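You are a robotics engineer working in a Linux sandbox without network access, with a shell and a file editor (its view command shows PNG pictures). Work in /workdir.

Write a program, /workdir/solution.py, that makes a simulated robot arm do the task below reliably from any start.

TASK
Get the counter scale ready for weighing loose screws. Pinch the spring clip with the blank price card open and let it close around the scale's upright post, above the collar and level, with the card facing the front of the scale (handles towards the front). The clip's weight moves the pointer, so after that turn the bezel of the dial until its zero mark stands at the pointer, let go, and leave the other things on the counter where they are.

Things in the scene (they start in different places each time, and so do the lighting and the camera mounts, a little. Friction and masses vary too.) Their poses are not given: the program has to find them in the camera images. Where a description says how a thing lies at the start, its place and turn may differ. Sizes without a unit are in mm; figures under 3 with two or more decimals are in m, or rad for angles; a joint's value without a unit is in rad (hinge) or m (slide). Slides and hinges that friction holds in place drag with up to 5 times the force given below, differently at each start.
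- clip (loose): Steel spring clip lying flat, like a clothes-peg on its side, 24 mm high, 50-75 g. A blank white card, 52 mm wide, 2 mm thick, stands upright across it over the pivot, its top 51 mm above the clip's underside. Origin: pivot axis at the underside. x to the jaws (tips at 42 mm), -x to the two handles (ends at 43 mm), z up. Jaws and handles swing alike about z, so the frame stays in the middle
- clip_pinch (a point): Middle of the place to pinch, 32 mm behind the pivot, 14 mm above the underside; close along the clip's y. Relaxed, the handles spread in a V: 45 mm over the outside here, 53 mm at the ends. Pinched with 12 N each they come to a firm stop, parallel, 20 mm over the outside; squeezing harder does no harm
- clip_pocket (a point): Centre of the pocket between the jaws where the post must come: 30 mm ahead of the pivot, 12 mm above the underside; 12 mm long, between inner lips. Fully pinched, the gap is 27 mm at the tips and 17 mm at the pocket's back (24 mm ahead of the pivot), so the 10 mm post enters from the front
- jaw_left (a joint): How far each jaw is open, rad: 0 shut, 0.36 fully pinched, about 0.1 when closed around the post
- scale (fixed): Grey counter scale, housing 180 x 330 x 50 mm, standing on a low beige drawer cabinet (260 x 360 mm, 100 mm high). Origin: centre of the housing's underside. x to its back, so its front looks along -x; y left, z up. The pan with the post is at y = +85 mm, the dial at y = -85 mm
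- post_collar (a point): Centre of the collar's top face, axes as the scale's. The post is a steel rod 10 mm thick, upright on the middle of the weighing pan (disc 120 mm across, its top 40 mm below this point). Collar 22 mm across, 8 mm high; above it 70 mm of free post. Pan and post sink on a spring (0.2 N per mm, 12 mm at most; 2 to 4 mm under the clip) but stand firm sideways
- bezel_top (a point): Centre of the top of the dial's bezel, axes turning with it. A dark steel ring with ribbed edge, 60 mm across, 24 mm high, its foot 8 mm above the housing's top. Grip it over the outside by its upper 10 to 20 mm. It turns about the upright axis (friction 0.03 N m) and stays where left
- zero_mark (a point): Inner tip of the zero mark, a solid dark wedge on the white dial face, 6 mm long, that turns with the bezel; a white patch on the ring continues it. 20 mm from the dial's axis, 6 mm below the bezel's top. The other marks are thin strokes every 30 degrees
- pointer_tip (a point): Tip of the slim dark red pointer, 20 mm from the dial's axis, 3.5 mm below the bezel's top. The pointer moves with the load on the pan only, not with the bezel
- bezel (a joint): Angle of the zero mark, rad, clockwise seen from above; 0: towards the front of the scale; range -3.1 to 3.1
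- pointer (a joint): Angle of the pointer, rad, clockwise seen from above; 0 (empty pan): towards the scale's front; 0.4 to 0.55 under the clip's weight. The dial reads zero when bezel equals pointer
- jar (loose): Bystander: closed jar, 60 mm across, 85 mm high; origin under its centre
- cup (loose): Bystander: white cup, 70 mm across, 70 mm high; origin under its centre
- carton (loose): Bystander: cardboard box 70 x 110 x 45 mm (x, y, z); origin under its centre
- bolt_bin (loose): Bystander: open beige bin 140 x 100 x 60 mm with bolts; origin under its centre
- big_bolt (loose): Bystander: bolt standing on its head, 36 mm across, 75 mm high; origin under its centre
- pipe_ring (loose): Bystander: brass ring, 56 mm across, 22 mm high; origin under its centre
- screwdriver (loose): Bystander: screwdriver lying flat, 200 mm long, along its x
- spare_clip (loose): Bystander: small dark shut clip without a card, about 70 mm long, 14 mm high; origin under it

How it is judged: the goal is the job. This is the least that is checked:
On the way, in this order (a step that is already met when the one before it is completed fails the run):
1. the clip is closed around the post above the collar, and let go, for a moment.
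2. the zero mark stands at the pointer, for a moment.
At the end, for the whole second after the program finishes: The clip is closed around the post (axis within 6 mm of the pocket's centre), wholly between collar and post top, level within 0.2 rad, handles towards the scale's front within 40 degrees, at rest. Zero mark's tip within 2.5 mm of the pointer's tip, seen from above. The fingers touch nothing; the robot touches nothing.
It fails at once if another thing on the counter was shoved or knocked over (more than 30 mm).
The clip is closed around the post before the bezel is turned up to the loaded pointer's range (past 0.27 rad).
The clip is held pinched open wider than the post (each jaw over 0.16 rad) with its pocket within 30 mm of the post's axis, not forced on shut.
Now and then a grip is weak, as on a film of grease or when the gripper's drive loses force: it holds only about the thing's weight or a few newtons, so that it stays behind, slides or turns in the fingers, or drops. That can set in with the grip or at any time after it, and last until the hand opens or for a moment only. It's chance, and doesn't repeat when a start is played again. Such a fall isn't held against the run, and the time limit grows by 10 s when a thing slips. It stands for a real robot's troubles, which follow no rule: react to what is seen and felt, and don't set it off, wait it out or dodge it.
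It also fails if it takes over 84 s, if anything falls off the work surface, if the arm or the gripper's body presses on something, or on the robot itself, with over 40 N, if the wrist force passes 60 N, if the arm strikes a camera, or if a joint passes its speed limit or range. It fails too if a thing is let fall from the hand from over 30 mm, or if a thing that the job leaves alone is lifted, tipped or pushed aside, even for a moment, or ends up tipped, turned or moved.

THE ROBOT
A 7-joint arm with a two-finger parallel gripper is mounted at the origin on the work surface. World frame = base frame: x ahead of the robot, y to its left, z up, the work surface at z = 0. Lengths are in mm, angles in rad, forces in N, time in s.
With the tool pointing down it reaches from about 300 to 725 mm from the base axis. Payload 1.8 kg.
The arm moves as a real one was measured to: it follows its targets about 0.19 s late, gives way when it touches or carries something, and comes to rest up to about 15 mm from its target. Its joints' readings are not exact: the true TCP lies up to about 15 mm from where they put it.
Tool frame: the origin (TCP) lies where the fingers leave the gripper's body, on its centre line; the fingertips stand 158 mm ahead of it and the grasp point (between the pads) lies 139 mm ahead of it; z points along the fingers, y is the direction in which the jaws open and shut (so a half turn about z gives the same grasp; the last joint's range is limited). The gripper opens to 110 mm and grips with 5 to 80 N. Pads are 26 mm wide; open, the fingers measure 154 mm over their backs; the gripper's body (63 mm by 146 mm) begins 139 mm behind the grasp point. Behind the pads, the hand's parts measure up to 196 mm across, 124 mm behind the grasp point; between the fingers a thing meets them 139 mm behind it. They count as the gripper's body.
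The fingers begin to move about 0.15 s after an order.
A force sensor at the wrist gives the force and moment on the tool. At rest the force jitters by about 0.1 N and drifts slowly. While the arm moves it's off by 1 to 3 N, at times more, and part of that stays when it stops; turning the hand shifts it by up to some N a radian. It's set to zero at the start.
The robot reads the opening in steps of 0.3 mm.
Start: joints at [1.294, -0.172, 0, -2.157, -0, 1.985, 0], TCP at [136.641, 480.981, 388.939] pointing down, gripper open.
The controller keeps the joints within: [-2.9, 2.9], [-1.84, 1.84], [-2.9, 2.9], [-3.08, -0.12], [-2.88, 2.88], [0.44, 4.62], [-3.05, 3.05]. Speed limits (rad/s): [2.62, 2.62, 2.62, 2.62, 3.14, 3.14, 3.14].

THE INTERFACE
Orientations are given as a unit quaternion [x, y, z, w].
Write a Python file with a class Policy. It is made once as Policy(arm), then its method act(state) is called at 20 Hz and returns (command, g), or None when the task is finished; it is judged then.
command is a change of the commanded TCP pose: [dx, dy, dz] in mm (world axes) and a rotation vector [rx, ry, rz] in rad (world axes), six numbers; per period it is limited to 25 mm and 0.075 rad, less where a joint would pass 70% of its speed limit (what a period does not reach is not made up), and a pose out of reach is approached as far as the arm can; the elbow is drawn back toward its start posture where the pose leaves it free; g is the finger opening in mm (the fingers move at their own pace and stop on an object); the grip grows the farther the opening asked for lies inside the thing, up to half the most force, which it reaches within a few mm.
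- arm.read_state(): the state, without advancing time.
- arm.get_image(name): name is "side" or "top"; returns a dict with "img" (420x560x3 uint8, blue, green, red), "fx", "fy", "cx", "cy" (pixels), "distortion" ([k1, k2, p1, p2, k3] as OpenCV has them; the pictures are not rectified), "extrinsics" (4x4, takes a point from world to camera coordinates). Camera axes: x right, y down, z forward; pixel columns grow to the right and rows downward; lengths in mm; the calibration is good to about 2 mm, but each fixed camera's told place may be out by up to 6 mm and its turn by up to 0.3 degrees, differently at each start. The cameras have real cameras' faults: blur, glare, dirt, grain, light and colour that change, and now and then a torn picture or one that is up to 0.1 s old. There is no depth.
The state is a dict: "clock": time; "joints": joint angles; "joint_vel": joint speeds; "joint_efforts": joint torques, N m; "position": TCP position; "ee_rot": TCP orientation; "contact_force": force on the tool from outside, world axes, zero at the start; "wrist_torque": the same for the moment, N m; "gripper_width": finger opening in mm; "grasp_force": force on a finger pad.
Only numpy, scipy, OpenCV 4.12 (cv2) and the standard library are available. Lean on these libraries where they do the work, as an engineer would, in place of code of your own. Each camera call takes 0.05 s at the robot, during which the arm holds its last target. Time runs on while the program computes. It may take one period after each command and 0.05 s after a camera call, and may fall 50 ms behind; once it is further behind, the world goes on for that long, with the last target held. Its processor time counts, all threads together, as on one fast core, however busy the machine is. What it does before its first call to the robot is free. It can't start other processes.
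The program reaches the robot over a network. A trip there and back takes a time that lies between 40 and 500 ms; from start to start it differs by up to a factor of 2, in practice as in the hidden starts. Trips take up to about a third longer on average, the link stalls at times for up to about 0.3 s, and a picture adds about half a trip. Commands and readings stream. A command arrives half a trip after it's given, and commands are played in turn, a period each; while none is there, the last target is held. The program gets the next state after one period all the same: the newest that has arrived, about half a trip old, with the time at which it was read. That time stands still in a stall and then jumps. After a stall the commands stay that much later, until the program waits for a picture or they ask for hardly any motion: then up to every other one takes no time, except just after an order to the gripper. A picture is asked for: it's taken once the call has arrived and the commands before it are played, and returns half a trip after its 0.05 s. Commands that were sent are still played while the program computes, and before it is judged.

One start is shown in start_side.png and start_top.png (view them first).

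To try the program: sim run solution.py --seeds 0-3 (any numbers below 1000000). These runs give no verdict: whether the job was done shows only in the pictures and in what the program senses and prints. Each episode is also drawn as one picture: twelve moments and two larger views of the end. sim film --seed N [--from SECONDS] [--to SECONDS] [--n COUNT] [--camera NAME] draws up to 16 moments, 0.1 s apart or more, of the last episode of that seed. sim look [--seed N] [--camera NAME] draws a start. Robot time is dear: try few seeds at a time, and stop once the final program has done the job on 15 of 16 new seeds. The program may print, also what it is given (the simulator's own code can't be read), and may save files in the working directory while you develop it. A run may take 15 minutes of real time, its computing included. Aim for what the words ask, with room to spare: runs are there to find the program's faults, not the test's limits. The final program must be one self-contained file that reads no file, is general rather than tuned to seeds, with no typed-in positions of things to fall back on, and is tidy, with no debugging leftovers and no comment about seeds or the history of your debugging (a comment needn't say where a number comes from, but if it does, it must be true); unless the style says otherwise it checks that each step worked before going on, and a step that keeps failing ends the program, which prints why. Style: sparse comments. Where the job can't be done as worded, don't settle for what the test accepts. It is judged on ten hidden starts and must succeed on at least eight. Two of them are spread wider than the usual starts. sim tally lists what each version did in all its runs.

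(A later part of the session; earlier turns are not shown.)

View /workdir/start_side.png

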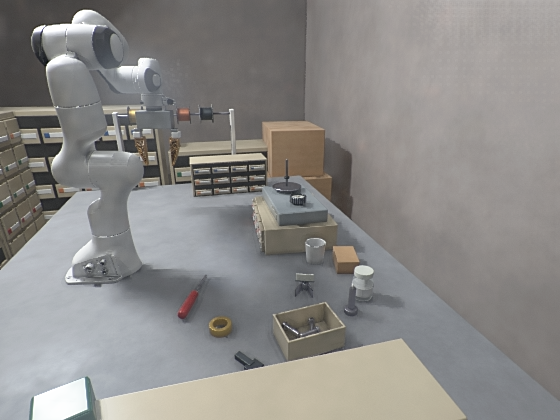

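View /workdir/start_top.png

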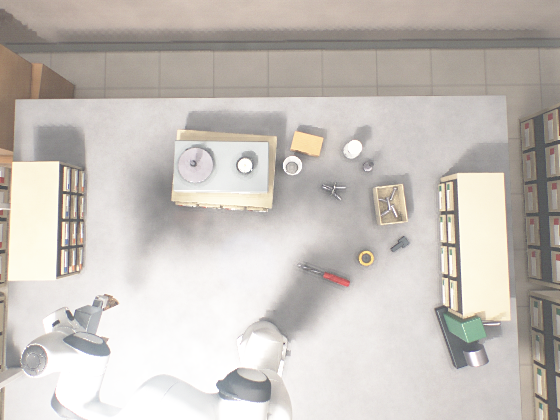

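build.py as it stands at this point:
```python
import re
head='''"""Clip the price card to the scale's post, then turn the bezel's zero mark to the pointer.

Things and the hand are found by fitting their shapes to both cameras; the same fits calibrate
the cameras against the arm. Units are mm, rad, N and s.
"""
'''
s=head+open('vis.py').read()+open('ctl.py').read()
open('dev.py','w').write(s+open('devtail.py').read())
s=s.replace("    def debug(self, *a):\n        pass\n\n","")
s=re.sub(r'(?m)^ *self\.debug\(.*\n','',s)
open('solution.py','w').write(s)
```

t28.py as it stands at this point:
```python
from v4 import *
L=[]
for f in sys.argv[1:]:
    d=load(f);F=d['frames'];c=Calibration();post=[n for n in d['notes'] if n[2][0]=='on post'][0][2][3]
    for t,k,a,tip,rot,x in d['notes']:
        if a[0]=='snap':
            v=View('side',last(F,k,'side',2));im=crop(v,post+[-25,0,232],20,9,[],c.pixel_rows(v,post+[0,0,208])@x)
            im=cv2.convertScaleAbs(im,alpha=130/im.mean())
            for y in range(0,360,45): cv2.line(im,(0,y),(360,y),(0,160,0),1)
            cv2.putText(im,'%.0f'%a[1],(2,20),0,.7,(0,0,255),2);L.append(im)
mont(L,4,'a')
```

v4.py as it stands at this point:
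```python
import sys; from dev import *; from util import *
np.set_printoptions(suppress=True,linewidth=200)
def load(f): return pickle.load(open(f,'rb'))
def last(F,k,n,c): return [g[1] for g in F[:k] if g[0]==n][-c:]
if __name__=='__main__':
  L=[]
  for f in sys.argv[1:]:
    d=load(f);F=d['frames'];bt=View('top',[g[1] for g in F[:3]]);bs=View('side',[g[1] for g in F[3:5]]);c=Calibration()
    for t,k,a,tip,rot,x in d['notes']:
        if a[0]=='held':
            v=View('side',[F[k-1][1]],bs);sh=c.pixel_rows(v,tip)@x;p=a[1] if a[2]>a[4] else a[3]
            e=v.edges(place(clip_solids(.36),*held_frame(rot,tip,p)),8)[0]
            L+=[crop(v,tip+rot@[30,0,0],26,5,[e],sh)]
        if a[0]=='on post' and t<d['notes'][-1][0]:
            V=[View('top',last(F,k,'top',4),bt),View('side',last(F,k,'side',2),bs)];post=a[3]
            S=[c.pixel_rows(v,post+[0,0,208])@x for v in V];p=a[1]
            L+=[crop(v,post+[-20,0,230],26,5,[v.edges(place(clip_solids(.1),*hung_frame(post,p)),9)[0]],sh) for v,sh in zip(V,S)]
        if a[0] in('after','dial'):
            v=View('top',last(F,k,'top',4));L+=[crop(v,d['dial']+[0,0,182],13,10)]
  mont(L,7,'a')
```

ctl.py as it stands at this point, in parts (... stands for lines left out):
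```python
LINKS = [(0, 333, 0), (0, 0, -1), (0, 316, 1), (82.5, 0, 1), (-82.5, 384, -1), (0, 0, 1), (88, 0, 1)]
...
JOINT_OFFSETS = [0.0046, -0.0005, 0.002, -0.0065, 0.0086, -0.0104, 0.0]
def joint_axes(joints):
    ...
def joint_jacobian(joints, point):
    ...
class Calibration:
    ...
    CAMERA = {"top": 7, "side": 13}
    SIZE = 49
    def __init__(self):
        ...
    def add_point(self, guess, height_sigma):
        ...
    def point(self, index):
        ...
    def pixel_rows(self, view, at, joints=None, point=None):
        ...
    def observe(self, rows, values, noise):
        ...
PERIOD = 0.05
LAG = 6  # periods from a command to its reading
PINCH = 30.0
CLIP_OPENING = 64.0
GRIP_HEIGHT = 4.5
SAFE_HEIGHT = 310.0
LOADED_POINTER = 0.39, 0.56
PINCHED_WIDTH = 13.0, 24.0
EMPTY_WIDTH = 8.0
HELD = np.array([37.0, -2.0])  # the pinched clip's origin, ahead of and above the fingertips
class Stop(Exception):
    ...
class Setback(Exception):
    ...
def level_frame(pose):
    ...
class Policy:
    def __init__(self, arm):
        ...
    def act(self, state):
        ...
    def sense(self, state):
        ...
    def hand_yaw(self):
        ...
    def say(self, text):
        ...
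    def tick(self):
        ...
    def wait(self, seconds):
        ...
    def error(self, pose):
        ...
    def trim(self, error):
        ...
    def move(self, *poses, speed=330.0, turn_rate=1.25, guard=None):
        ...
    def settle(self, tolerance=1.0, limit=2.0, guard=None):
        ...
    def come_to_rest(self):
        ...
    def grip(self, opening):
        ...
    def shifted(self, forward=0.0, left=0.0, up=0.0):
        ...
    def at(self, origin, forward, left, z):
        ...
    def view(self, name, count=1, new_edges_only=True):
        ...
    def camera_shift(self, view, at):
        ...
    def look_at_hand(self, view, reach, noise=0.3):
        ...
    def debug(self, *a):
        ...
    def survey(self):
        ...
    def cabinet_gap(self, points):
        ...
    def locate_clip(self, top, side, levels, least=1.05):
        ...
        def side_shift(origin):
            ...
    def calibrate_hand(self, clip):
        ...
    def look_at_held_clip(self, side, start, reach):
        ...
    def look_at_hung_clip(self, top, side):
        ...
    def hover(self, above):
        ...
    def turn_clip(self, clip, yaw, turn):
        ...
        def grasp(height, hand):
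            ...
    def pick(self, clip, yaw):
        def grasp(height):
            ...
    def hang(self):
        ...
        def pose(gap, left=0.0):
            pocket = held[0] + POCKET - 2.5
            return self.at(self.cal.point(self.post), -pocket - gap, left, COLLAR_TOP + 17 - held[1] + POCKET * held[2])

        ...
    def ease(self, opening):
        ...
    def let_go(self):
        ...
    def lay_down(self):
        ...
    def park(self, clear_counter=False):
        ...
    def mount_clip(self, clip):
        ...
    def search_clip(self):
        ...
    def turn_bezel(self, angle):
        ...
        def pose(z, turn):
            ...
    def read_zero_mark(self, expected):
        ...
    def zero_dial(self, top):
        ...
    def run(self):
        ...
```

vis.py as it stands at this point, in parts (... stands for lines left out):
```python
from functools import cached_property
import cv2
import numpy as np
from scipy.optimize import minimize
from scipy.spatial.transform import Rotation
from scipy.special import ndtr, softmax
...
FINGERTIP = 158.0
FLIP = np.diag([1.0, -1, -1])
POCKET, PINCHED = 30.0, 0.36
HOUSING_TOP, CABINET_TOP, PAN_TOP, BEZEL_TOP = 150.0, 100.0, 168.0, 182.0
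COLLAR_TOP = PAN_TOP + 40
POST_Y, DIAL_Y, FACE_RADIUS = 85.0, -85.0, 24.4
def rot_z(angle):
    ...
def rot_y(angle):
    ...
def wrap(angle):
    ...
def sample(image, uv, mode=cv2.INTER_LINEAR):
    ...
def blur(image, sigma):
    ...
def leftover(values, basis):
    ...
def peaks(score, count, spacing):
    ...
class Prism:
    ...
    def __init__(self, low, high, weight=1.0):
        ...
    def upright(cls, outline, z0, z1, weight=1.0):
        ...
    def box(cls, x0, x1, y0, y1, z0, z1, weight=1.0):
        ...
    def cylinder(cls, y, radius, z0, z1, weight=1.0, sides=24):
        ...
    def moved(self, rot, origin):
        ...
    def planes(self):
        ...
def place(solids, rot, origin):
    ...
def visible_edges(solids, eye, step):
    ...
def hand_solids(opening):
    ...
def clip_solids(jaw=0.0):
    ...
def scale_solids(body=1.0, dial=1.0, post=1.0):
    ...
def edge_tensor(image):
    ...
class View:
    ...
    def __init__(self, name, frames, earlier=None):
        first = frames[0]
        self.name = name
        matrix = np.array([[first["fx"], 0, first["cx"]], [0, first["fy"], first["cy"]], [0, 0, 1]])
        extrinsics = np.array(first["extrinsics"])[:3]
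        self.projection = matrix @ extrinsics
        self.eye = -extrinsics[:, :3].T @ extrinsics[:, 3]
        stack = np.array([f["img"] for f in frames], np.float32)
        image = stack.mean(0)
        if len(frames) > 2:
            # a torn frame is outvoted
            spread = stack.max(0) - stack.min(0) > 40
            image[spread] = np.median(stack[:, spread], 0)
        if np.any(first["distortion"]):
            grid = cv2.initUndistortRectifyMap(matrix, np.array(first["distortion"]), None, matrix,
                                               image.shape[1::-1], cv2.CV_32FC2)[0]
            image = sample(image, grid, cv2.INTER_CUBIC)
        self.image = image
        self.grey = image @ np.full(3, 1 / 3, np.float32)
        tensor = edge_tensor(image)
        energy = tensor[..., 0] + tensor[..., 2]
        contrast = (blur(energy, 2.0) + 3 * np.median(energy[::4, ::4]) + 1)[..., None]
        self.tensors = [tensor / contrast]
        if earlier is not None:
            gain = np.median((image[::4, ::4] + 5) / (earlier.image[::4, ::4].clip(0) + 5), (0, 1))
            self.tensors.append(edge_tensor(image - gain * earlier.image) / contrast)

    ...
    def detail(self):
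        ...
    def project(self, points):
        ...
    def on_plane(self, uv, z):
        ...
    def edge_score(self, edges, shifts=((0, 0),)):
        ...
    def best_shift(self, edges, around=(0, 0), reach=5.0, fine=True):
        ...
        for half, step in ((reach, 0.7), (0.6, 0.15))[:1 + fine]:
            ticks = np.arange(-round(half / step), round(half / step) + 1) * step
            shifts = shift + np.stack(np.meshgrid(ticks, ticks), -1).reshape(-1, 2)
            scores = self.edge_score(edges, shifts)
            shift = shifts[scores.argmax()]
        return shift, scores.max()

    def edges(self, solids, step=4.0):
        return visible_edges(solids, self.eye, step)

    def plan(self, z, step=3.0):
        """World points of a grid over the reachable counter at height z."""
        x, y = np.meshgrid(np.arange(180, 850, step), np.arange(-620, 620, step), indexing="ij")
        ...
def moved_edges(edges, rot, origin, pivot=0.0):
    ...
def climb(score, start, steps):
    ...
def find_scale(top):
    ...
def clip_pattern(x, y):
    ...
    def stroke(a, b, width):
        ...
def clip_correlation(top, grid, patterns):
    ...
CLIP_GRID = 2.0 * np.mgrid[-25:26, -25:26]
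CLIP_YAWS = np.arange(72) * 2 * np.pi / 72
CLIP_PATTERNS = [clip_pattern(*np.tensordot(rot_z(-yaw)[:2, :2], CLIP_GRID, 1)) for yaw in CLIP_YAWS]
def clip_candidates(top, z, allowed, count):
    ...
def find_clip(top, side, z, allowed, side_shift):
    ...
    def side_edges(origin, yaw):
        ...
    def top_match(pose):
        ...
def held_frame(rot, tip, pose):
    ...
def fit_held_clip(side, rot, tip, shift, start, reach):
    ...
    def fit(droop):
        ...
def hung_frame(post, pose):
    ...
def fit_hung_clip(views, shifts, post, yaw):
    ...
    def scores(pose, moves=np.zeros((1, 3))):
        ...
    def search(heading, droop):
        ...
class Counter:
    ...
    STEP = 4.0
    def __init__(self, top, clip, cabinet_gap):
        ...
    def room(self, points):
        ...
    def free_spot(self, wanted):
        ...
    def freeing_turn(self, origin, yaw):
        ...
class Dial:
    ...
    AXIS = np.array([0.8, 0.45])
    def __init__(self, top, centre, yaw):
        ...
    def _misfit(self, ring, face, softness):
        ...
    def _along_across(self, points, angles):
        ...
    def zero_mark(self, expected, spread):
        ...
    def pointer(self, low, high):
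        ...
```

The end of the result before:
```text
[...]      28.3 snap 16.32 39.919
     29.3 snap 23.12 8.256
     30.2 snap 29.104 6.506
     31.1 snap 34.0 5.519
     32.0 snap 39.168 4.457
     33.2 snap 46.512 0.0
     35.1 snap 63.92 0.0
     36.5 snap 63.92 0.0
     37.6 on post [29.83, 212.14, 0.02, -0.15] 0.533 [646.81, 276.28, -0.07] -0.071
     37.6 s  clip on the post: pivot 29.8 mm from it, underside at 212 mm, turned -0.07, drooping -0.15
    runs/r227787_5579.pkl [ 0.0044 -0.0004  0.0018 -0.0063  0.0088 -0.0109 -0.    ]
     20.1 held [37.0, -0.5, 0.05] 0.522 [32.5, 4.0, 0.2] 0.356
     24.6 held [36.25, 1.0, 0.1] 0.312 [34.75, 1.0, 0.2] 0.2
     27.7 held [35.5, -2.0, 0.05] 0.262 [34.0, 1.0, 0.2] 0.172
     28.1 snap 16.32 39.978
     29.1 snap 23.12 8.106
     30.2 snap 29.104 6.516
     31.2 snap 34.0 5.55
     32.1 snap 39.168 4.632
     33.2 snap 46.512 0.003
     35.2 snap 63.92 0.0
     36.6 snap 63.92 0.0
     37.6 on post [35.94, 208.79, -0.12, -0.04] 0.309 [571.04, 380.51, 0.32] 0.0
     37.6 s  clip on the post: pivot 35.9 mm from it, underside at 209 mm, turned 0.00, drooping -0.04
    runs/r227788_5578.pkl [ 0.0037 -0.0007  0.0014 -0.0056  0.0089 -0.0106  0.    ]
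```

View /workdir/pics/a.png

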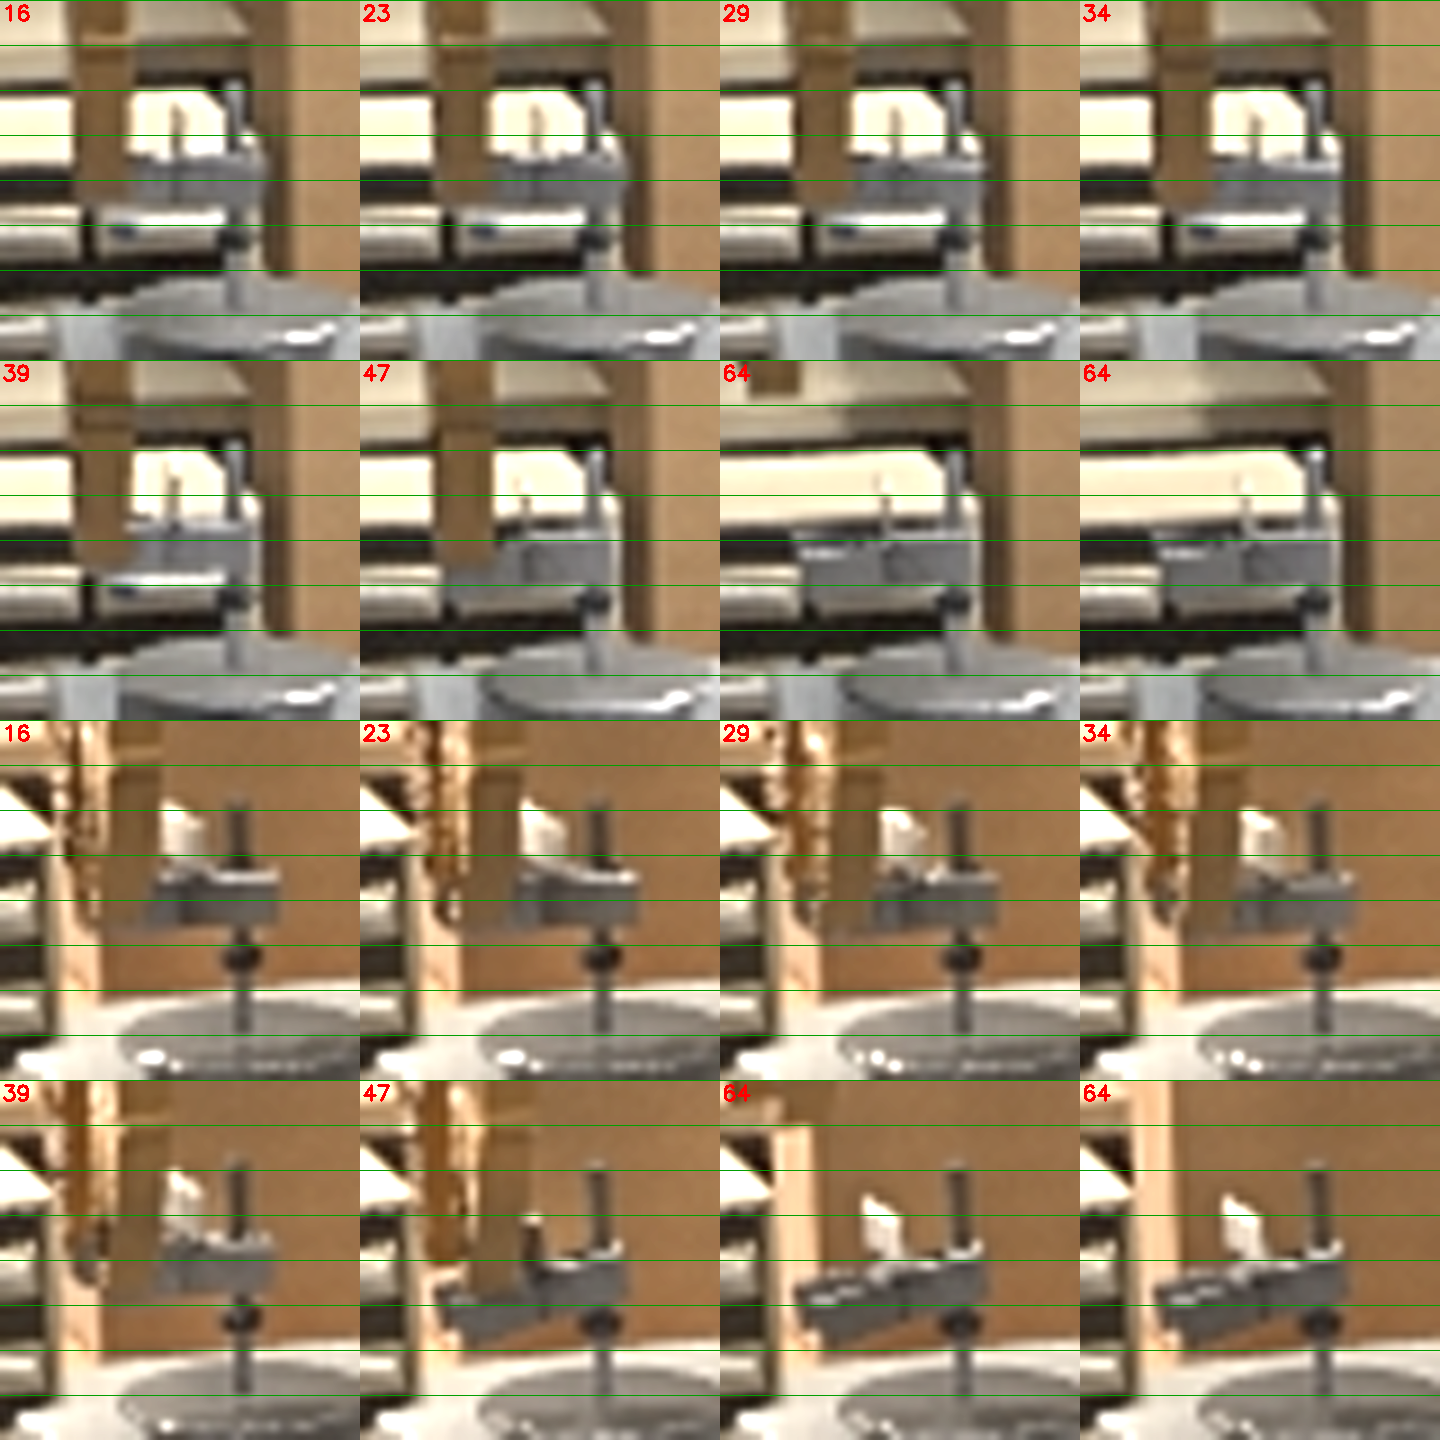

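```bash
cd /workdir && sed -i 's/POCKET - 2.5/POCKET - 1/' ctl.py && python3 build.py && cat > exp2.py <<'E'

Rec0=Policy
class Policy(Rec0):
    def snap(s):
        s.view('side',2); s.debug('snap',s.width,s.state['grasp_force'])
    def ease(s,o):
        yield from Rec0.ease(s,36); s.snap()
        yield from s.move(s.shifted(up=-DOWN),speed=30); yield from s.settle(1,1.); s.snap()
        s.debug('low',s.force,s.state['wrist_torque'])
        for s.opening in np.arange(36,o,RATE): yield
        yield from s.grip(o); s.snap()
    def park(s,*a,**k):
        yield from Rec0.park(s,*a,**k); s.snap()
    def zero_dial(s,top):
        s.look_at_hung_clip(s.view('top',6),s.view('side',8))
        raise Stop('exp'); yield
E
mk2(){ sed "s/DOWN/$2/;s/RATE/$3/" exp2.py | cat dev.py - > e_$1.py; }; mk2 a 0.01 0.15; mk2 b 20 0.8
for k in a b; do sim run e_$k.py --seeds 202 | grep -E "snap|runs|post|held|low"; done; python3 t28.py $(ls -t runs/*.pkl | head -2 | tac)
```

View /workdir/pics/a.png

```text
     20.2 held [35.5, 1.75, 0.1] 0.689 [33.25, 4.0, 0.2] 0.52
     25.0 held [33.25, 1.0, 0.1] 0.536 [37.0, 3.25, 0.2] 0.442
     27.4 held [34.75, 0.25, 0.1] 0.626 [32.5, 3.25, 0.2] 0.583
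     28.9 snap 36.176 5.073
     29.9 snap 36.176 5.079
     29.9 low [0.62, -0.4, -0.55] [-0.08, 0.01, -0.01]
     34.1 snap 46.512 0.0
     36.8 snap 63.92 0.0
     37.8 on post [28.97, 214.83, -0.02, -0.11] 0.539 [646.94, 276.26, -0.02] -0.106
     37.8 s  clip on the post: pivot 29.0 mm from it, underside at 215 mm, turned -0.11, drooping -0.11
     40.8 on post [29.51, 214.94, 0.01, -0.1] 0.526 [646.94, 276.26, -0.02] -0.08
    runs/r227931_10298.pkl [ 0.0044 -0.0005  0.0018 -0.0062  0.0086 -0.0105  0.    ]
     20.7 held [35.5, 1.75, 0.1] 0.699 [34.0, 4.0, 0.2] 0.524
     25.5 held [33.25, 1.75, 0.1] 0.584 [32.5, 3.25, 0.2] 0.488
     28.0 held [35.5, 0.25, 0.1] 0.598 [32.5, 3.25, 0.2] 0.545
     29.5 snap 36.176 5.105
     32.1 snap 36.176 5.175
     32.1 low [-0.18, -0.85, 0.54] [-0.15, 0.28, -0.03]
     33.6 snap 46.512 0.0
     36.3 snap 63.92 0.0
     37.4 on post [30.3, 203.06, -0.0, -0.12] 0.585 [647.17, 276.22, -0.11] -0.093
     37.4 s  clip on the post: pivot 30.3 mm from it, underside at 203 mm, turned -0.09, drooping -0.12
     40.2 on post [30.14, 202.55, -0.0, -0.12] 0.592 [647.17, 276.22, -0.11] -0.089
    runs/r227998_12829.pkl [ 0.0043 -0.0004  0.0017 -0.006   0.0084 -0.0103  0.    ]
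```

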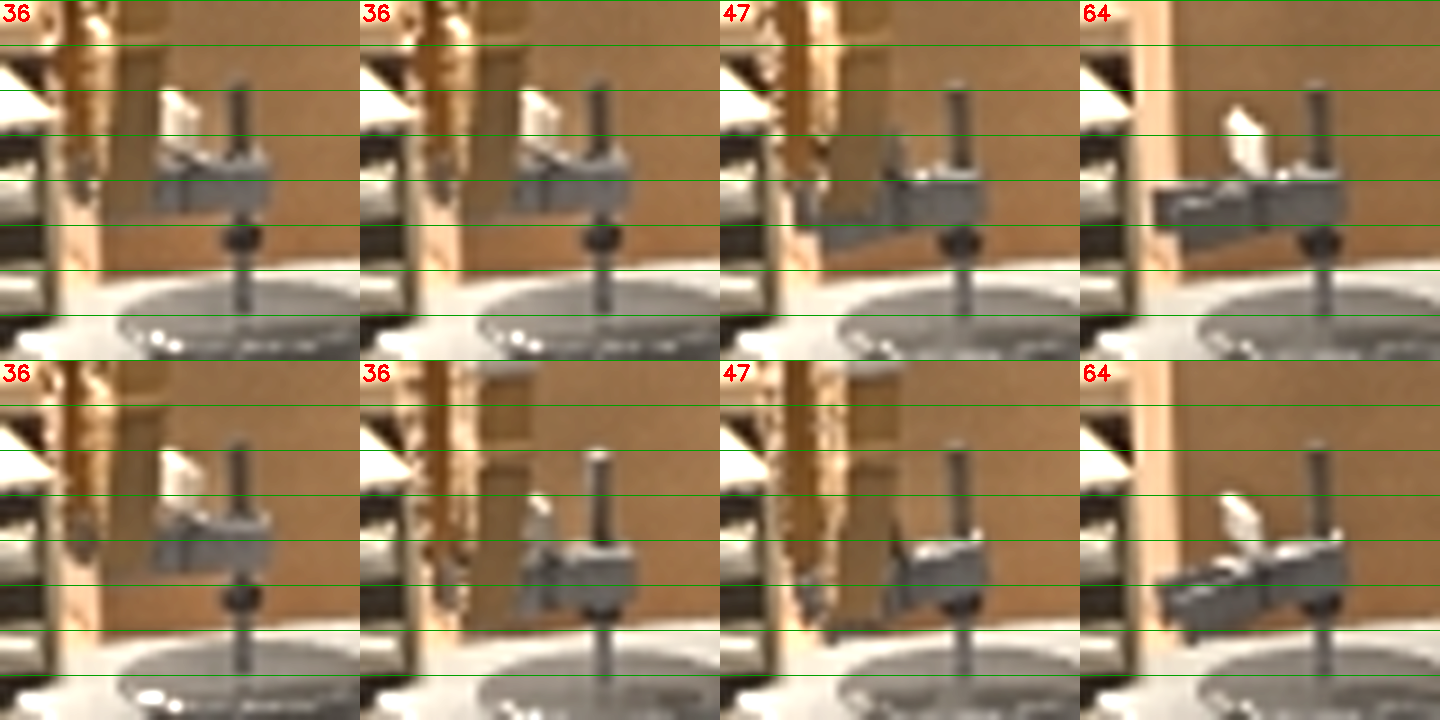

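```bash
cd /workdir && cat > t29.py <<'E'
from v4 import *
L=[]
for f in sys.argv[1:]:
    d=load(f);F=d['frames'];c=Calibration();bt=View('top',[g[1] for g in F[:3]]);bs=View('side',[g[1] for g in F[3:5]])
    t,k,a,tip,rot,x=[n for n in d['notes'] if n[2][0]=='on post'][-1];post=a[3]
    n=0
    while F[k-1-n][0]=='side':n+=1
    V=[View('top',last(F,k,'top',4),bt),View('side',last(F,k,'side',n),bs)];S=[c.pixel_rows(v,post+[0,0,208])@x for v in V]
    rod=Prism.cylinder(0,5,PAN_TOP,COLLAR_TOP+67,0.,6).moved(np.eye(3),post)
    def sc(p):return [v.edge_score(v.edges(place(clip_solids(.1),*hung_frame(post,p))+[rod],3.),sh[None])[0] for v,sh in zip(V,S)]
    for dr in np.arange(.05,-.26,-.05):
        r=max((climb(lambda p:np.mean(sc(np.r_[p,dr])),[d0,z0,a[1][2]],[1.5,1.5,.04]) for d0 in(30,34) for z0 in a[1][1]+np.array([-4,0,4])),key=lambda t:t[1]);p=np.r_[r[0],dr]
        print(p.round(2),np.round(sc(p),3))
    v,sh=V[1],S[1]
    for e in ([],[v.edges(place(clip_solids(.1),*hung_frame(post,a[1])),4)[0]]): L.append(crop(v,post+[-25,0,228],16,15,e,sh))
    L.append(crop(V[0],post+[-25,0,228],20,12,[V[0].edges(place(clip_solids(.1),*hung_frame(post,a[1])),4)[0]],S[0]))
    print()
mont(L,3,'a')
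E
python3 t29.py runs/r227931_10298.pkl runs/r227998_12829.pkl runs/r227787_5579.pkl
```

View /workdir/pics/a.png

```text
[ 35.72 208.83   0.05   0.05] [0.528 0.565]
[ 34.13 210.46   0.08   0.  ] [0.508 0.531]
[ 31.63 214.1    0.1   -0.05] [0.463 0.564]
[ 28.98 214.43  -0.02  -0.1 ] [0.492 0.558]
[ 28.53 216.42  -0.02  -0.15] [0.461 0.533]
[ 29.76 219.39   0.1   -0.2 ] [0.409 0.498]
[ 30.35 221.95   0.09  -0.25] [0.412 0.424]

[ 36.52 200.36   0.02   0.05] [0.538 0.483]
[ 35.53 202.83   0.02   0.  ] [0.591 0.48 ]
[ 31.95 201.02   0.    -0.05] [0.623 0.479]
[ 30.51 202.14  -0.    -0.1 ] [0.657 0.507]
[ 30.01 203.86  -0.    -0.15] [0.632 0.516]
[ 31.09 210.9    0.01  -0.2 ] [0.62  0.531]
[ 30.56 212.43   0.01  -0.25] [0.588 0.547]

[ 36.64 205.73   0.04   0.05] [0.483 0.516]
[ 35.41 207.97   0.03   0.  ] [0.505 0.516]
[ 32.6  208.6    0.02  -0.05] [0.54  0.499]
[ 30.7  209.35   0.01  -0.1 ] [0.527 0.539]
[ 30.22 213.05   0.02  -0.15] [0.528 0.541]
[ 29.84 215.6    0.02  -0.2 ] [0.516 0.552]
[ 30.01 217.1    0.02  -0.25] [0.482 0.517]
```

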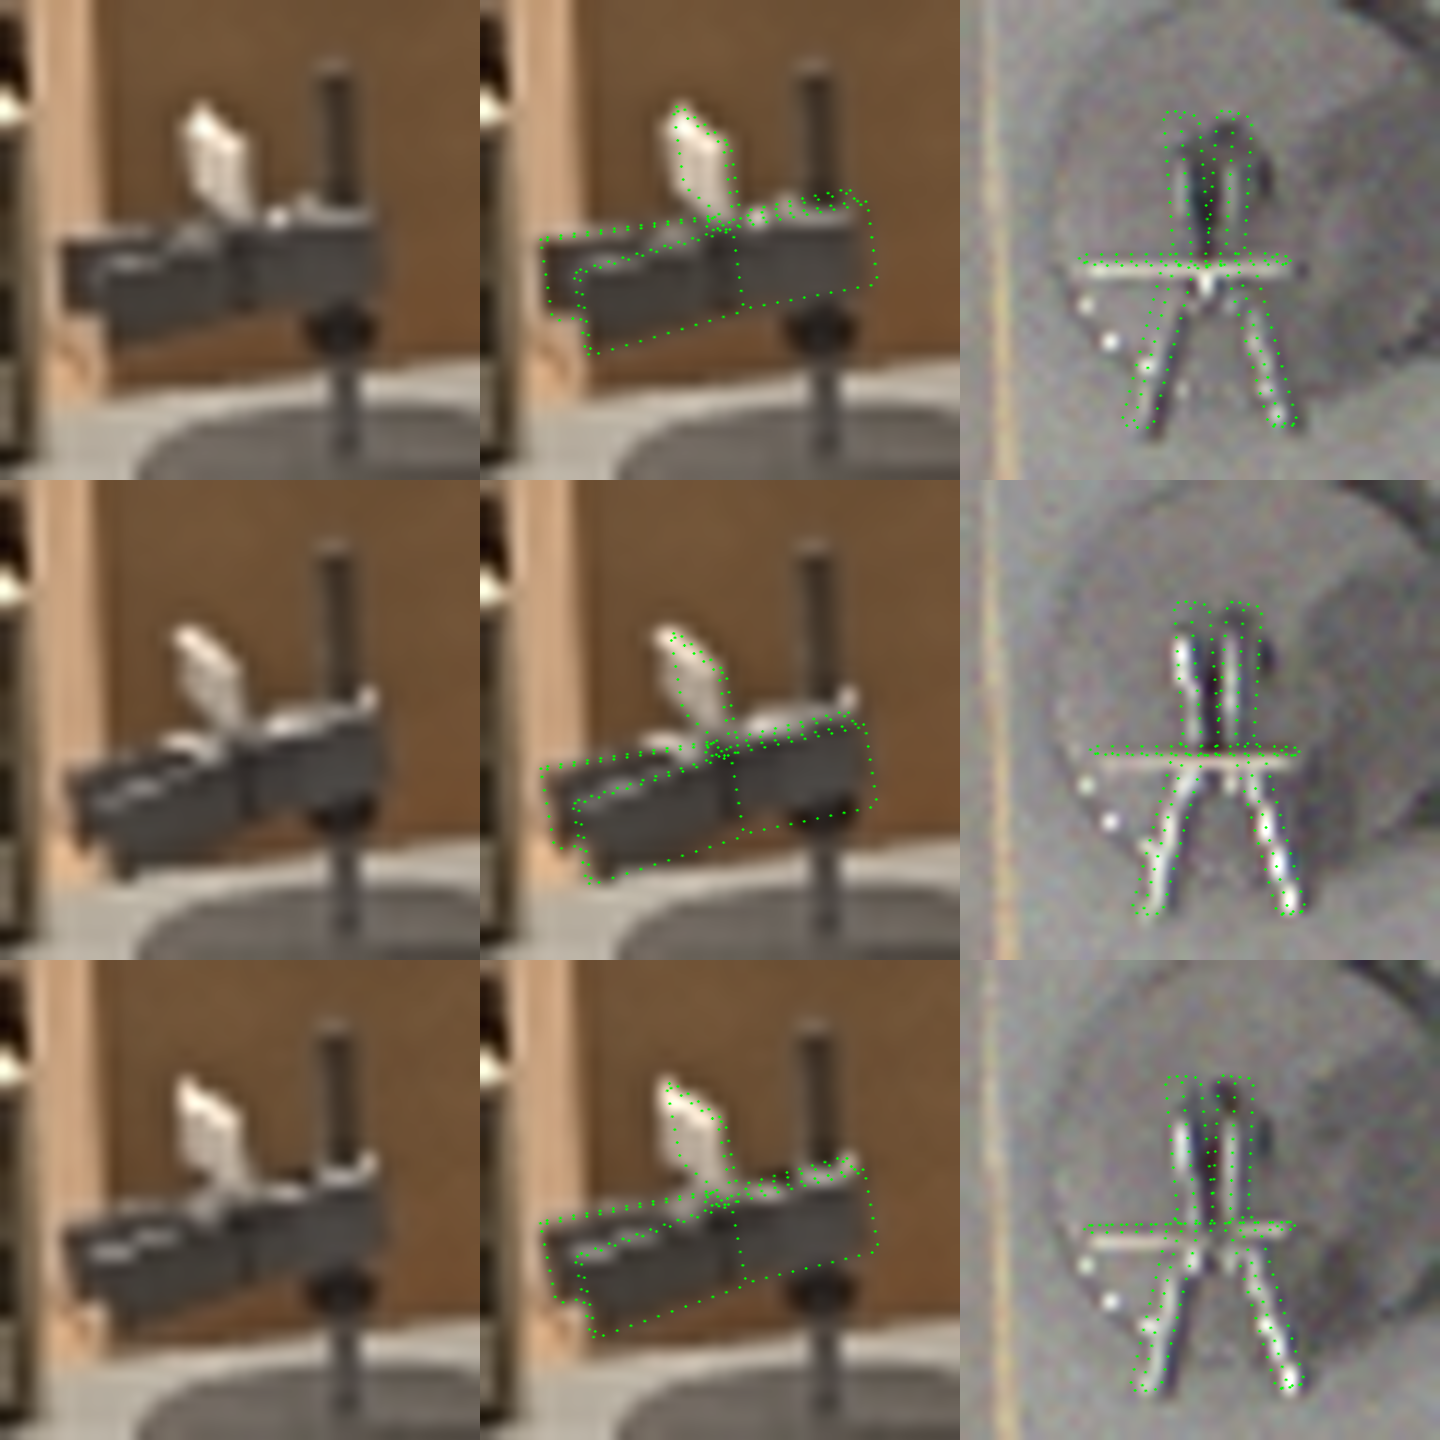

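```bash
cd /workdir && python3 - <<'E'
v=open('vis.py').read()
v=v.replace('''            self.tensors.append(edge_tensor(image - gain * earlier.image) / contrast)
''','''            self.backdrop = gain * earlier.image
            self.tensors.append(edge_tensor(image - self.backdrop) / contrast)
''')
v=v.replace('''    def edges(self, solids, step=4.0):''','''    def paint_misfit(self, solids, shift, centre, half=18, fine=4):
        """What is unexplained round the centre if boxes in plain colours are painted over the earlier view."""
        u, v = np.round(self.project(centre) + shift).astype(int) - half
        labels = np.zeros((2 * half * fine,) * 2, np.uint8)
        for index, box in sorted(enumerate(solids), key=lambda item: -np.linalg.norm(item[1].low.mean(0) - self.eye)):
            uv = (self.project(np.vstack([box.low, box.high])) + shift - [u, v] + 0.5) * fine - 0.5
            uv = np.round(16 * uv).astype(np.int32)
            cv2.fillConvexPoly(labels, cv2.convexHull(uv), 2 * index + 1, shift=4)
            cv2.fillConvexPoly(labels, uv[4:], 2 * index + 2, shift=4)
        cover = np.eye(2 * len(solids) + 1, dtype=np.float32)[labels]
        cover = blur(cv2.resize(cover, (2 * half,) * 2, interpolation=cv2.INTER_AREA), 0.6).reshape(4 * half ** 2, -1)
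        image, backdrop = (cv2.getRectSubPix(np.float32(whole), (2 * half,) * 2, (u + half - 0.5, v + half - 0.5))
                           .reshape(-1, 3) for whole in (self.image, self.backdrop))
        rest = leftover((image - cover[:, :1] * backdrop).T, cover[:, 1:])
        return np.sqrt(np.sum(rest ** 2, 0) + 100).mean()

    def edges(self, solids, step=4.0):''')
open('vis.py','w').write(v)
E
python3 build.py; cat > t30.py <<'E'
from v4 import *
from multiprocessing import Pool
def go(f):
    d=load(f);F=d['frames']
    top=View('top',[g[1] for g in F[:3]]);side=View('side',[g[1] for g in F[3:5] if g[0]=='side'])
    p=Base(None);it=iter([top,side]);p.view=lambda *a:next(it);p.now=0;p.say=lambda t:0
    try:p.survey()
    except Exception as e: return []
    out=[];N=[n for n in d['notes'] if n[2][0]=='on post']
    for n in N[:1]+N[1:][-1:]:
        k=n[1];V=[View('top',last(F,k,'top',4),top),View('side',last(F,k,'side',2),side)];post=p.cal.point(p.post)
        S=[p.camera_shift(v,post+[0,0,208]) for v in V]
        q,s=fit_hung_clip(V,S,post,p.yaw)
        if s<.15: continue
        v,sh=V[1],S[1];v.backdrop=np.float32(v.backdrop);cen=hung_frame(post,q)[1]+[0,0,20];t=time.process_time()
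        cost=lambda r:-v.paint_misfit(place(clip_solids(.1),*hung_frame(post,[r[0],r[1],q[2],r[2]])),sh,cen)
        A=[climb(cost,[q[0],q[1],dr],[2,2,.05]) for dr in(q[3],.1,-.25)];r=max(A,key=lambda t:t[1])[0];t=time.process_time()-t
        q2=np.array([r[0],r[1],q[2],r[2]])
        im=crop(v,post+[-25,0,230],17,6,[v.edges(place(clip_solids(.1),*hung_frame(post,q2)),16)[0]],sh)
        cv2.putText(im,'%s %.2f'%(f.split('/')[1][1:7],q2[3]),(2,14),0,.5,(0,255,255))
        out.append((f+' %.0f %s -> %s %s t%.2f'%(n[0],q.round(2),r.round(2),[round(float(a[0][2]),2) for a in A],t/3),im))
    return out
with Pool(4) as P: R=sum(P.map(go,sys.argv[1:]),[])
for r in R:print(r[0])
mont([r[1] for r in R],8,'a')
E
python3 t30.py old/*.pkl runs/*.pkl
```

View /workdir/pics/a.png

```text
old/r223527_11872.pkl 31 [ 30.67 212.9   -0.23  -0.12] -> [ 32.5  211.95   0.02] [0.05, 0.02, 0.03] t0.12
old/r223695_13712.pkl 33 [ 30.85 212.57  -0.12  -0.1 ] -> [ 31.28 210.1   -0.12] [-0.12, -0.12, -0.16] t0.21
old/r223731_15775.pkl 36 [ 36.45 213.85  -0.12  -0.  ] -> [ 32.27 208.52   0.13] [0.13, 0.18, 0.13] t0.13
old/r224017_21475.pkl 33 [ 29.58 207.99  -0.1   -0.15] -> [ 30.3  211.3   -0.16] [-0.16, -0.13, -0.19] t0.14
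old/r224017_21475.pkl 45 [ 30.56 207.84  -0.1   -0.15] -> [ 30.38 210.51  -0.15] [-0.15, -0.15, -0.14] t0.12
old/r224109_23408.pkl 33 [ 33.01 207.68  -0.18  -0.08] -> [ 31.28 208.63  -0.03] [-0.03, -0.01, -0.11] t0.12
old/r224109_23408.pkl 47 [ 32.79 207.15  -0.19  -0.08] -> [ 31.45 208.67  -0.03] [-0.03, -0.03, -0.1] t0.11
old/r224114_23407.pkl 33 [ 32.61 219.63  -0.02  -0.1 ] -> [ 30.41 216.71  -0.04] [-0.03, -0.04, -0.04] t0.17
old/r224114_23407.pkl 48 [ 32.72 219.87  -0.02  -0.11] -> [ 31.49 216.67  -0.03] [-0.04, -0.03, -0.05] t0.15
old/r224302_27187.pkl 34 [ 30.62 212.07  -0.16  -0.06] -> [ 30.56 216.85  -0.07] [-0.05, 0.01, -0.07] t0.13
old/r224419_29089.pkl 33 [ 33.23 211.9   -0.16  -0.1 ] -> [ 32.51 214.18  -0.05] [-0.05, 0.1, -0.06] t0.16
old/r224419_29089.pkl 46 [ 33.26 212.82  -0.16  -0.1 ] -> [ 32.46 214.49  -0.05] [-0.05, 0.1, -0.05] t0.11
old/r224420_29094.pkl 33 [ 30.09 209.33  -0.02  -0.04] -> [ 30.71 214.96  -0.06] [-0.06, -0.08, -0.07] t0.16
old/r224420_29094.pkl 47 [ 30.2  209.27  -0.02  -0.03] -> [ 30.49 215.47  -0.07] [-0.04, -0.07, -0.07] t0.13
old/r224421_29090.pkl 33 [ 31.94 211.48  -0.09   0.06] -> [ 30.54 214.32   0.01] [0.01, 0.02, -0.08] t0.16
old/r224421_29090.pkl 45 [ 31.91 211.78  -0.09   0.05] -> [ 31.58 213.73   0.02] [0.03, 0.02, 0.03] t0.16
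old/r224440_29088.pkl 32 [ 32.55 216.41   0.15   0.02] -> [ 30.99 216.9   -0.02] [-0.02, -0.03, -0.02] t0.18
old/r224440_29088.pkl 57 [ 33.31 215.23   0.16   0.05] -> [ 32.   217.05  -0.03] [-0.03, -0.02, -0.03] t0.17
old/r224492_2036.pkl 33 [ 30.13 217.19  -0.12  -0.01] -> [ 32.58 214.95  -0.01] [-0.01, 0.12, -0.01] t0.14
old/r224492_2036.pkl 47 [ 30.09 211.09  -0.15   0.  ] -> [ 33.09 214.39  -0.  ] [-0.0, -0.0, -0.02] t0.12
old/r224493_2039.pkl 33 [ 30.76 206.28  -0.07  -0.  ] -> [ 32.05 212.27  -0.08] [-0.04, -0.03, -0.08] t0.24
old/r224493_2039.pkl 47 [ 30.65 206.19  -0.08  -0.  ] -> [ 32.2  212.27  -0.08] [-0.08, -0.08, -0.08] t0.19
old/r224497_2044.pkl 35 [ 30.   213.32  -0.03  -0.  ] -> [ 32.34 216.58  -0.05] [-0.05, -0.06, -0.06] t0.14
old/r224497_2044.pkl 50 [ 31.41 216.89  -0.     0.01] -> [ 32.06 217.36  -0.04] [-0.04, -0.01, -0.04] t0.13
old/r224517_3720.pkl 37 [ 35.97 208.69  -0.04   0.09] -> [ 31.89 215.87  -0.06] [-0.02, -0.02, -0.06] t0.17
old/r224517_3720.pkl 51 [ 36.65 208.64  -0.04   0.1 ] -> [ 31.95 215.94  -0.07] [-0.06, -0.02, -0.07] t0.17
old/r224849_12740.pkl 83 [ 31.85 220.12   0.05  -0.02] -> [ 31.13 217.16  -0.05] [-0.0, 0.08, -0.05] t0.19
old/r224955_15444.pkl 70 [ 31.79 217.22  -0.03  -0.05] -> [ 32.66 216.17  -0.02] [-0.03, 0.03, -0.02] t0.15
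old/r225136_20015.pkl 77 [ 30.06 216.25  -0.21  -0.01] -> [ 27.78 212.33   0.  ] [-0.01, 0.13, 0.0] t0.15
old/r225388_25222.pkl 36 [ 31.   220.17   0.11  -0.08] -> [ 29.48 216.93  -0.05] [-0.05, -0.06, -0.05] t0.20
old/r225388_25222.pkl 61 [ 30.97 220.37   0.11  -0.08] -> [ 29.33 216.33  -0.04] [-0.04, -0.05, -0.05] t0.16
runs/r226498_30189.pkl 70 [ 33.51 208.74   0.12   0.05] -> [ 32.27 211.93  -0.02] [-0.02, 0.07, -0.02] t0.14
runs/r226602_524.pkl 74 [ 31.14 219.24  -0.18  -0.17] -> [ 32.   216.44  -0.04] [-0.06, -0.04, -0.04] t0.13
runs/r226715_3448.pkl 31 [ 31.59 217.04  -0.22  -0.16] -> [ 30.81 218.91  -0.15] [-0.15, -0.08, -0.16] t0.14
runs/r226715_3448.pkl 72 [ 30.35 220.2    0.05  -0.28] -> [ 30.65 215.66  -0.19] [-0.2, -0.21, -0.19] t0.18
runs/r227581_1180.pkl 33 [ 29.86 210.62   0.02  -0.12] -> [ 31.11 214.24  -0.17] [-0.17, -0.17, -0.17] t0.17
runs/r227581_1180.pkl 46 [ 29.99 211.13   0.03  -0.12] -> [ 31.17 214.18  -0.17] [-0.17, -0.16, -0.17] t0.13
runs/r227593_1179.pkl 45 [ 36.05 210.67  -0.01   0.1 ] -> [ 33.24 216.88  -0.08] [-0.07, -0.08, -0.07] t0.16
runs/r227593_1179.pkl 58 [ 36.27 210.72  -0.01   0.1 ] -> [ 33.47 216.66  -0.07] [-0.01, -0.08, -0.07] t0.18
runs/r227787_5579.pkl 38 [ 29.96 210.54   0.02  -0.12] -> [ 31.39 213.21  -0.16] [-0.16, -0.03, -0.16] t0.11
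runs/r227788_5578.pkl 38 [ 35.81 209.32  -0.11  -0.04] -> [ 34.56 212.06  -0.02] [-0.02, -0.01, -0.04] t0.18
runs/r227931_10298.pkl 38 [ 28.91 214.98  -0.01  -0.11] -> [ 31.43 213.82  -0.09] [-0.09, -0.13, -0.15] t0.13
runs/r227931_10298.pkl 41 [ 29.18 214.93  -0.01  -0.11] -> [ 31.56 214.06  -0.1 ] [-0.09, -0.05, -0.1] t0.15
runs/r227998_12829.pkl 37 [ 30.12 203.06  -0.    -0.13] -> [ 30.7  209.75  -0.23] [-0.23, -0.08, -0.22] t0.17
runs/r227998_12829.pkl 40 [ 30.46 203.23  -0.    -0.12] -> [ 30.56 209.74  -0.23] [-0.23, -0.14, -0.23] t0.14
```

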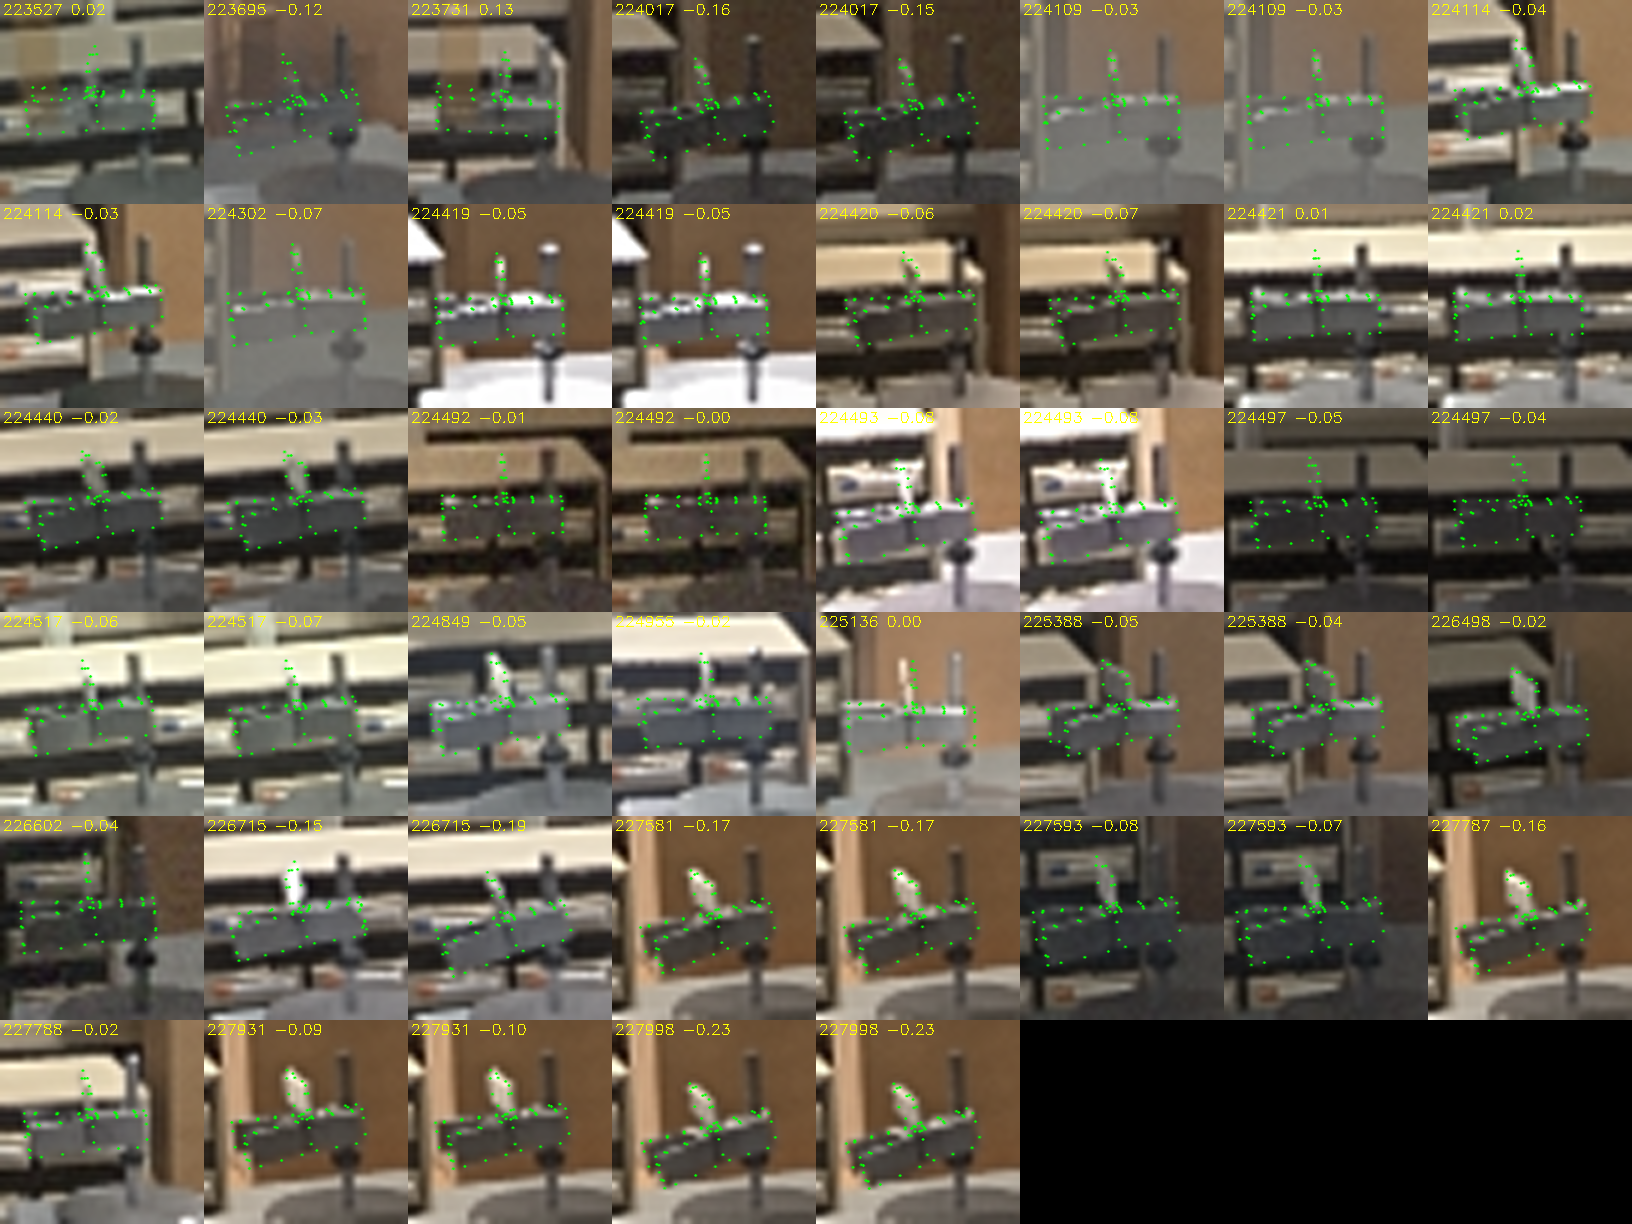

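```bash
cd /workdir && sed -i 's/cv2.fillConvexPoly(labels, uv\[4:\]/cv2.fillConvexPoly(labels, uv[len(box.low):]/; s/self.backdrop = gain \* earlier.image/self.backdrop = np.float32(gain * earlier.image)/; s/cv2.getRectSubPix(np.float32(whole),/cv2.getRectSubPix(whole,/' vis.py && python3 build.py && cat > t31.py <<'E'
from v4 import *
from multiprocessing import Pool
def go(f):
    d=load(f);F=d['frames'];c=Calibration();bs=View('side',[g[1] for g in F[3:5]]);n0=[n for n in d['notes'] if n[2][0]=='on post'][0];post=n0[2][3];out=[f];L=[]
    for t,k,a,tip,rot,x in d['notes']:
        if a[0]=='snap':
            v=View('side',last(F,k,'side',2),bs);sh=c.pixel_rows(v,post+[0,0,208])@x;w=a[1]
            jaw=np.clip(.36-(w-20)/86,.1,.36);yaw=np.arctan2(rot[1,0],rot[0,0])
            fing=place(hand_solids(w)[1::2],rot@FLIP,tip+158*rot[:,2])
            cost=lambda r:-v.paint_misfit(place(clip_solids(jaw),*hung_frame(post,[r[0],r[1],yaw,r[2]]))+fing,sh,post+[-25,0,238])
            r=max((climb(cost,[30,z,dr],[2,2,.05]) for dr,z in((.1,222),(0,218),(-.15,214),(0,205))),key=lambda t:t[1])[0]
            out.append('  w %.0f %s tip %s pitch %.3f'%(w,r.round(2),((tip-post)@rot_z(yaw)).round(1),-rot[2,0]))
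    return out
with Pool(4) as P:
    for o in P.map(go,sys.argv[1:]):print('\n'.join(o))
E
python3 t31.py runs/r227787_5579.pkl runs/r227788_5578.pkl runs/r227931_10298.pkl runs/r227998_12829.pkl
```

```text
runs/r227787_5579.pkl
  w 16 [ 29.24 223.21   0.01] tip [-63.    0.9 226.3] pitch 0.001
  w 23 [ 30.58 223.47   0.07] tip [-63.    1.  226.2] pitch 0.001
  w 29 [ 29.79 222.06   0.03] tip [-63.2   0.5 226.1] pitch 0.002
  w 34 [ 29.17 220.53   0.01] tip [-63.5   0.4 226. ] pitch 0.003
  w 39 [ 29.97 219.2    0.05] tip [-63.   -0.7 226.1] pitch 0.002
  w 47 [ 32.15 213.55  -0.17] tip [-62.5   1.1 227.4] pitch 0.001
  w 64 [ 32.61 213.26  -0.15] tip [-82.8   3.5 305.5] pitch 0.002
  w 64 [ 32.3  214.15  -0.15] tip [-227.4   46.7  314.7] pitch 0.022
runs/r227788_5578.pkl
  w 16 [ 27.25 224.14  -0.01] tip [-64.    0.1 226.6] pitch 0.000
  w 23 [ 30.02 221.35   0.06] tip [-64.    0.1 226.5] pitch 0.000
  w 29 [ 31.49 220.89   0.07] tip [-64.    0.1 226.5] pitch 0.000
  w 34 [ 31.81 220.98   0.06] tip [-64.    0.1 226.5] pitch 0.000
  w 39 [ 31.29 219.89   0.04] tip [-64.    0.1 226.5] pitch 0.000
  w 47 [ 32.77 212.44  -0.04] tip [-63.4   0.6 227.7] pitch -0.001
  w 64 [ 33.49 211.19   0.01] tip [-85.7   4.6 309.8] pitch -0.001
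  w 64 [ 33.48 211.26   0.01] tip [-227.4   47.   313.1] pitch 0.015
runs/r227931_10298.pkl
  w 36 [ 30.91 220.34   0.06] tip [-64.3   0.1 226.1] pitch 0.002
  w 36 [ 31.54 218.91   0.09] tip [-64.3   0.  226.1] pitch 0.002
  w 47 [ 30.84 213.91  -0.03] tip [-63.7   1.3 227.2] pitch 0.000
  w 64 [ 32.15 211.72  -0.01] tip [-227.5   47.   315.1] pitch 0.022
runs/r227998_12829.pkl
  w 36 [ 30.54 219.86   0.06] tip [-64.3   0.2 226.2] pitch 0.002
  w 36 [ 28.22 200.82   0.03] tip [-63.2   0.6 204.3] pitch 0.006
  w 47 [ 31.38 209.58  -0.18] tip [-61.2   1.6 204.8] pitch -0.001
  w 64 [ 31.38 210.05  -0.2 ] tip [-225.5   46.7  311.9] pitch -0.012
```

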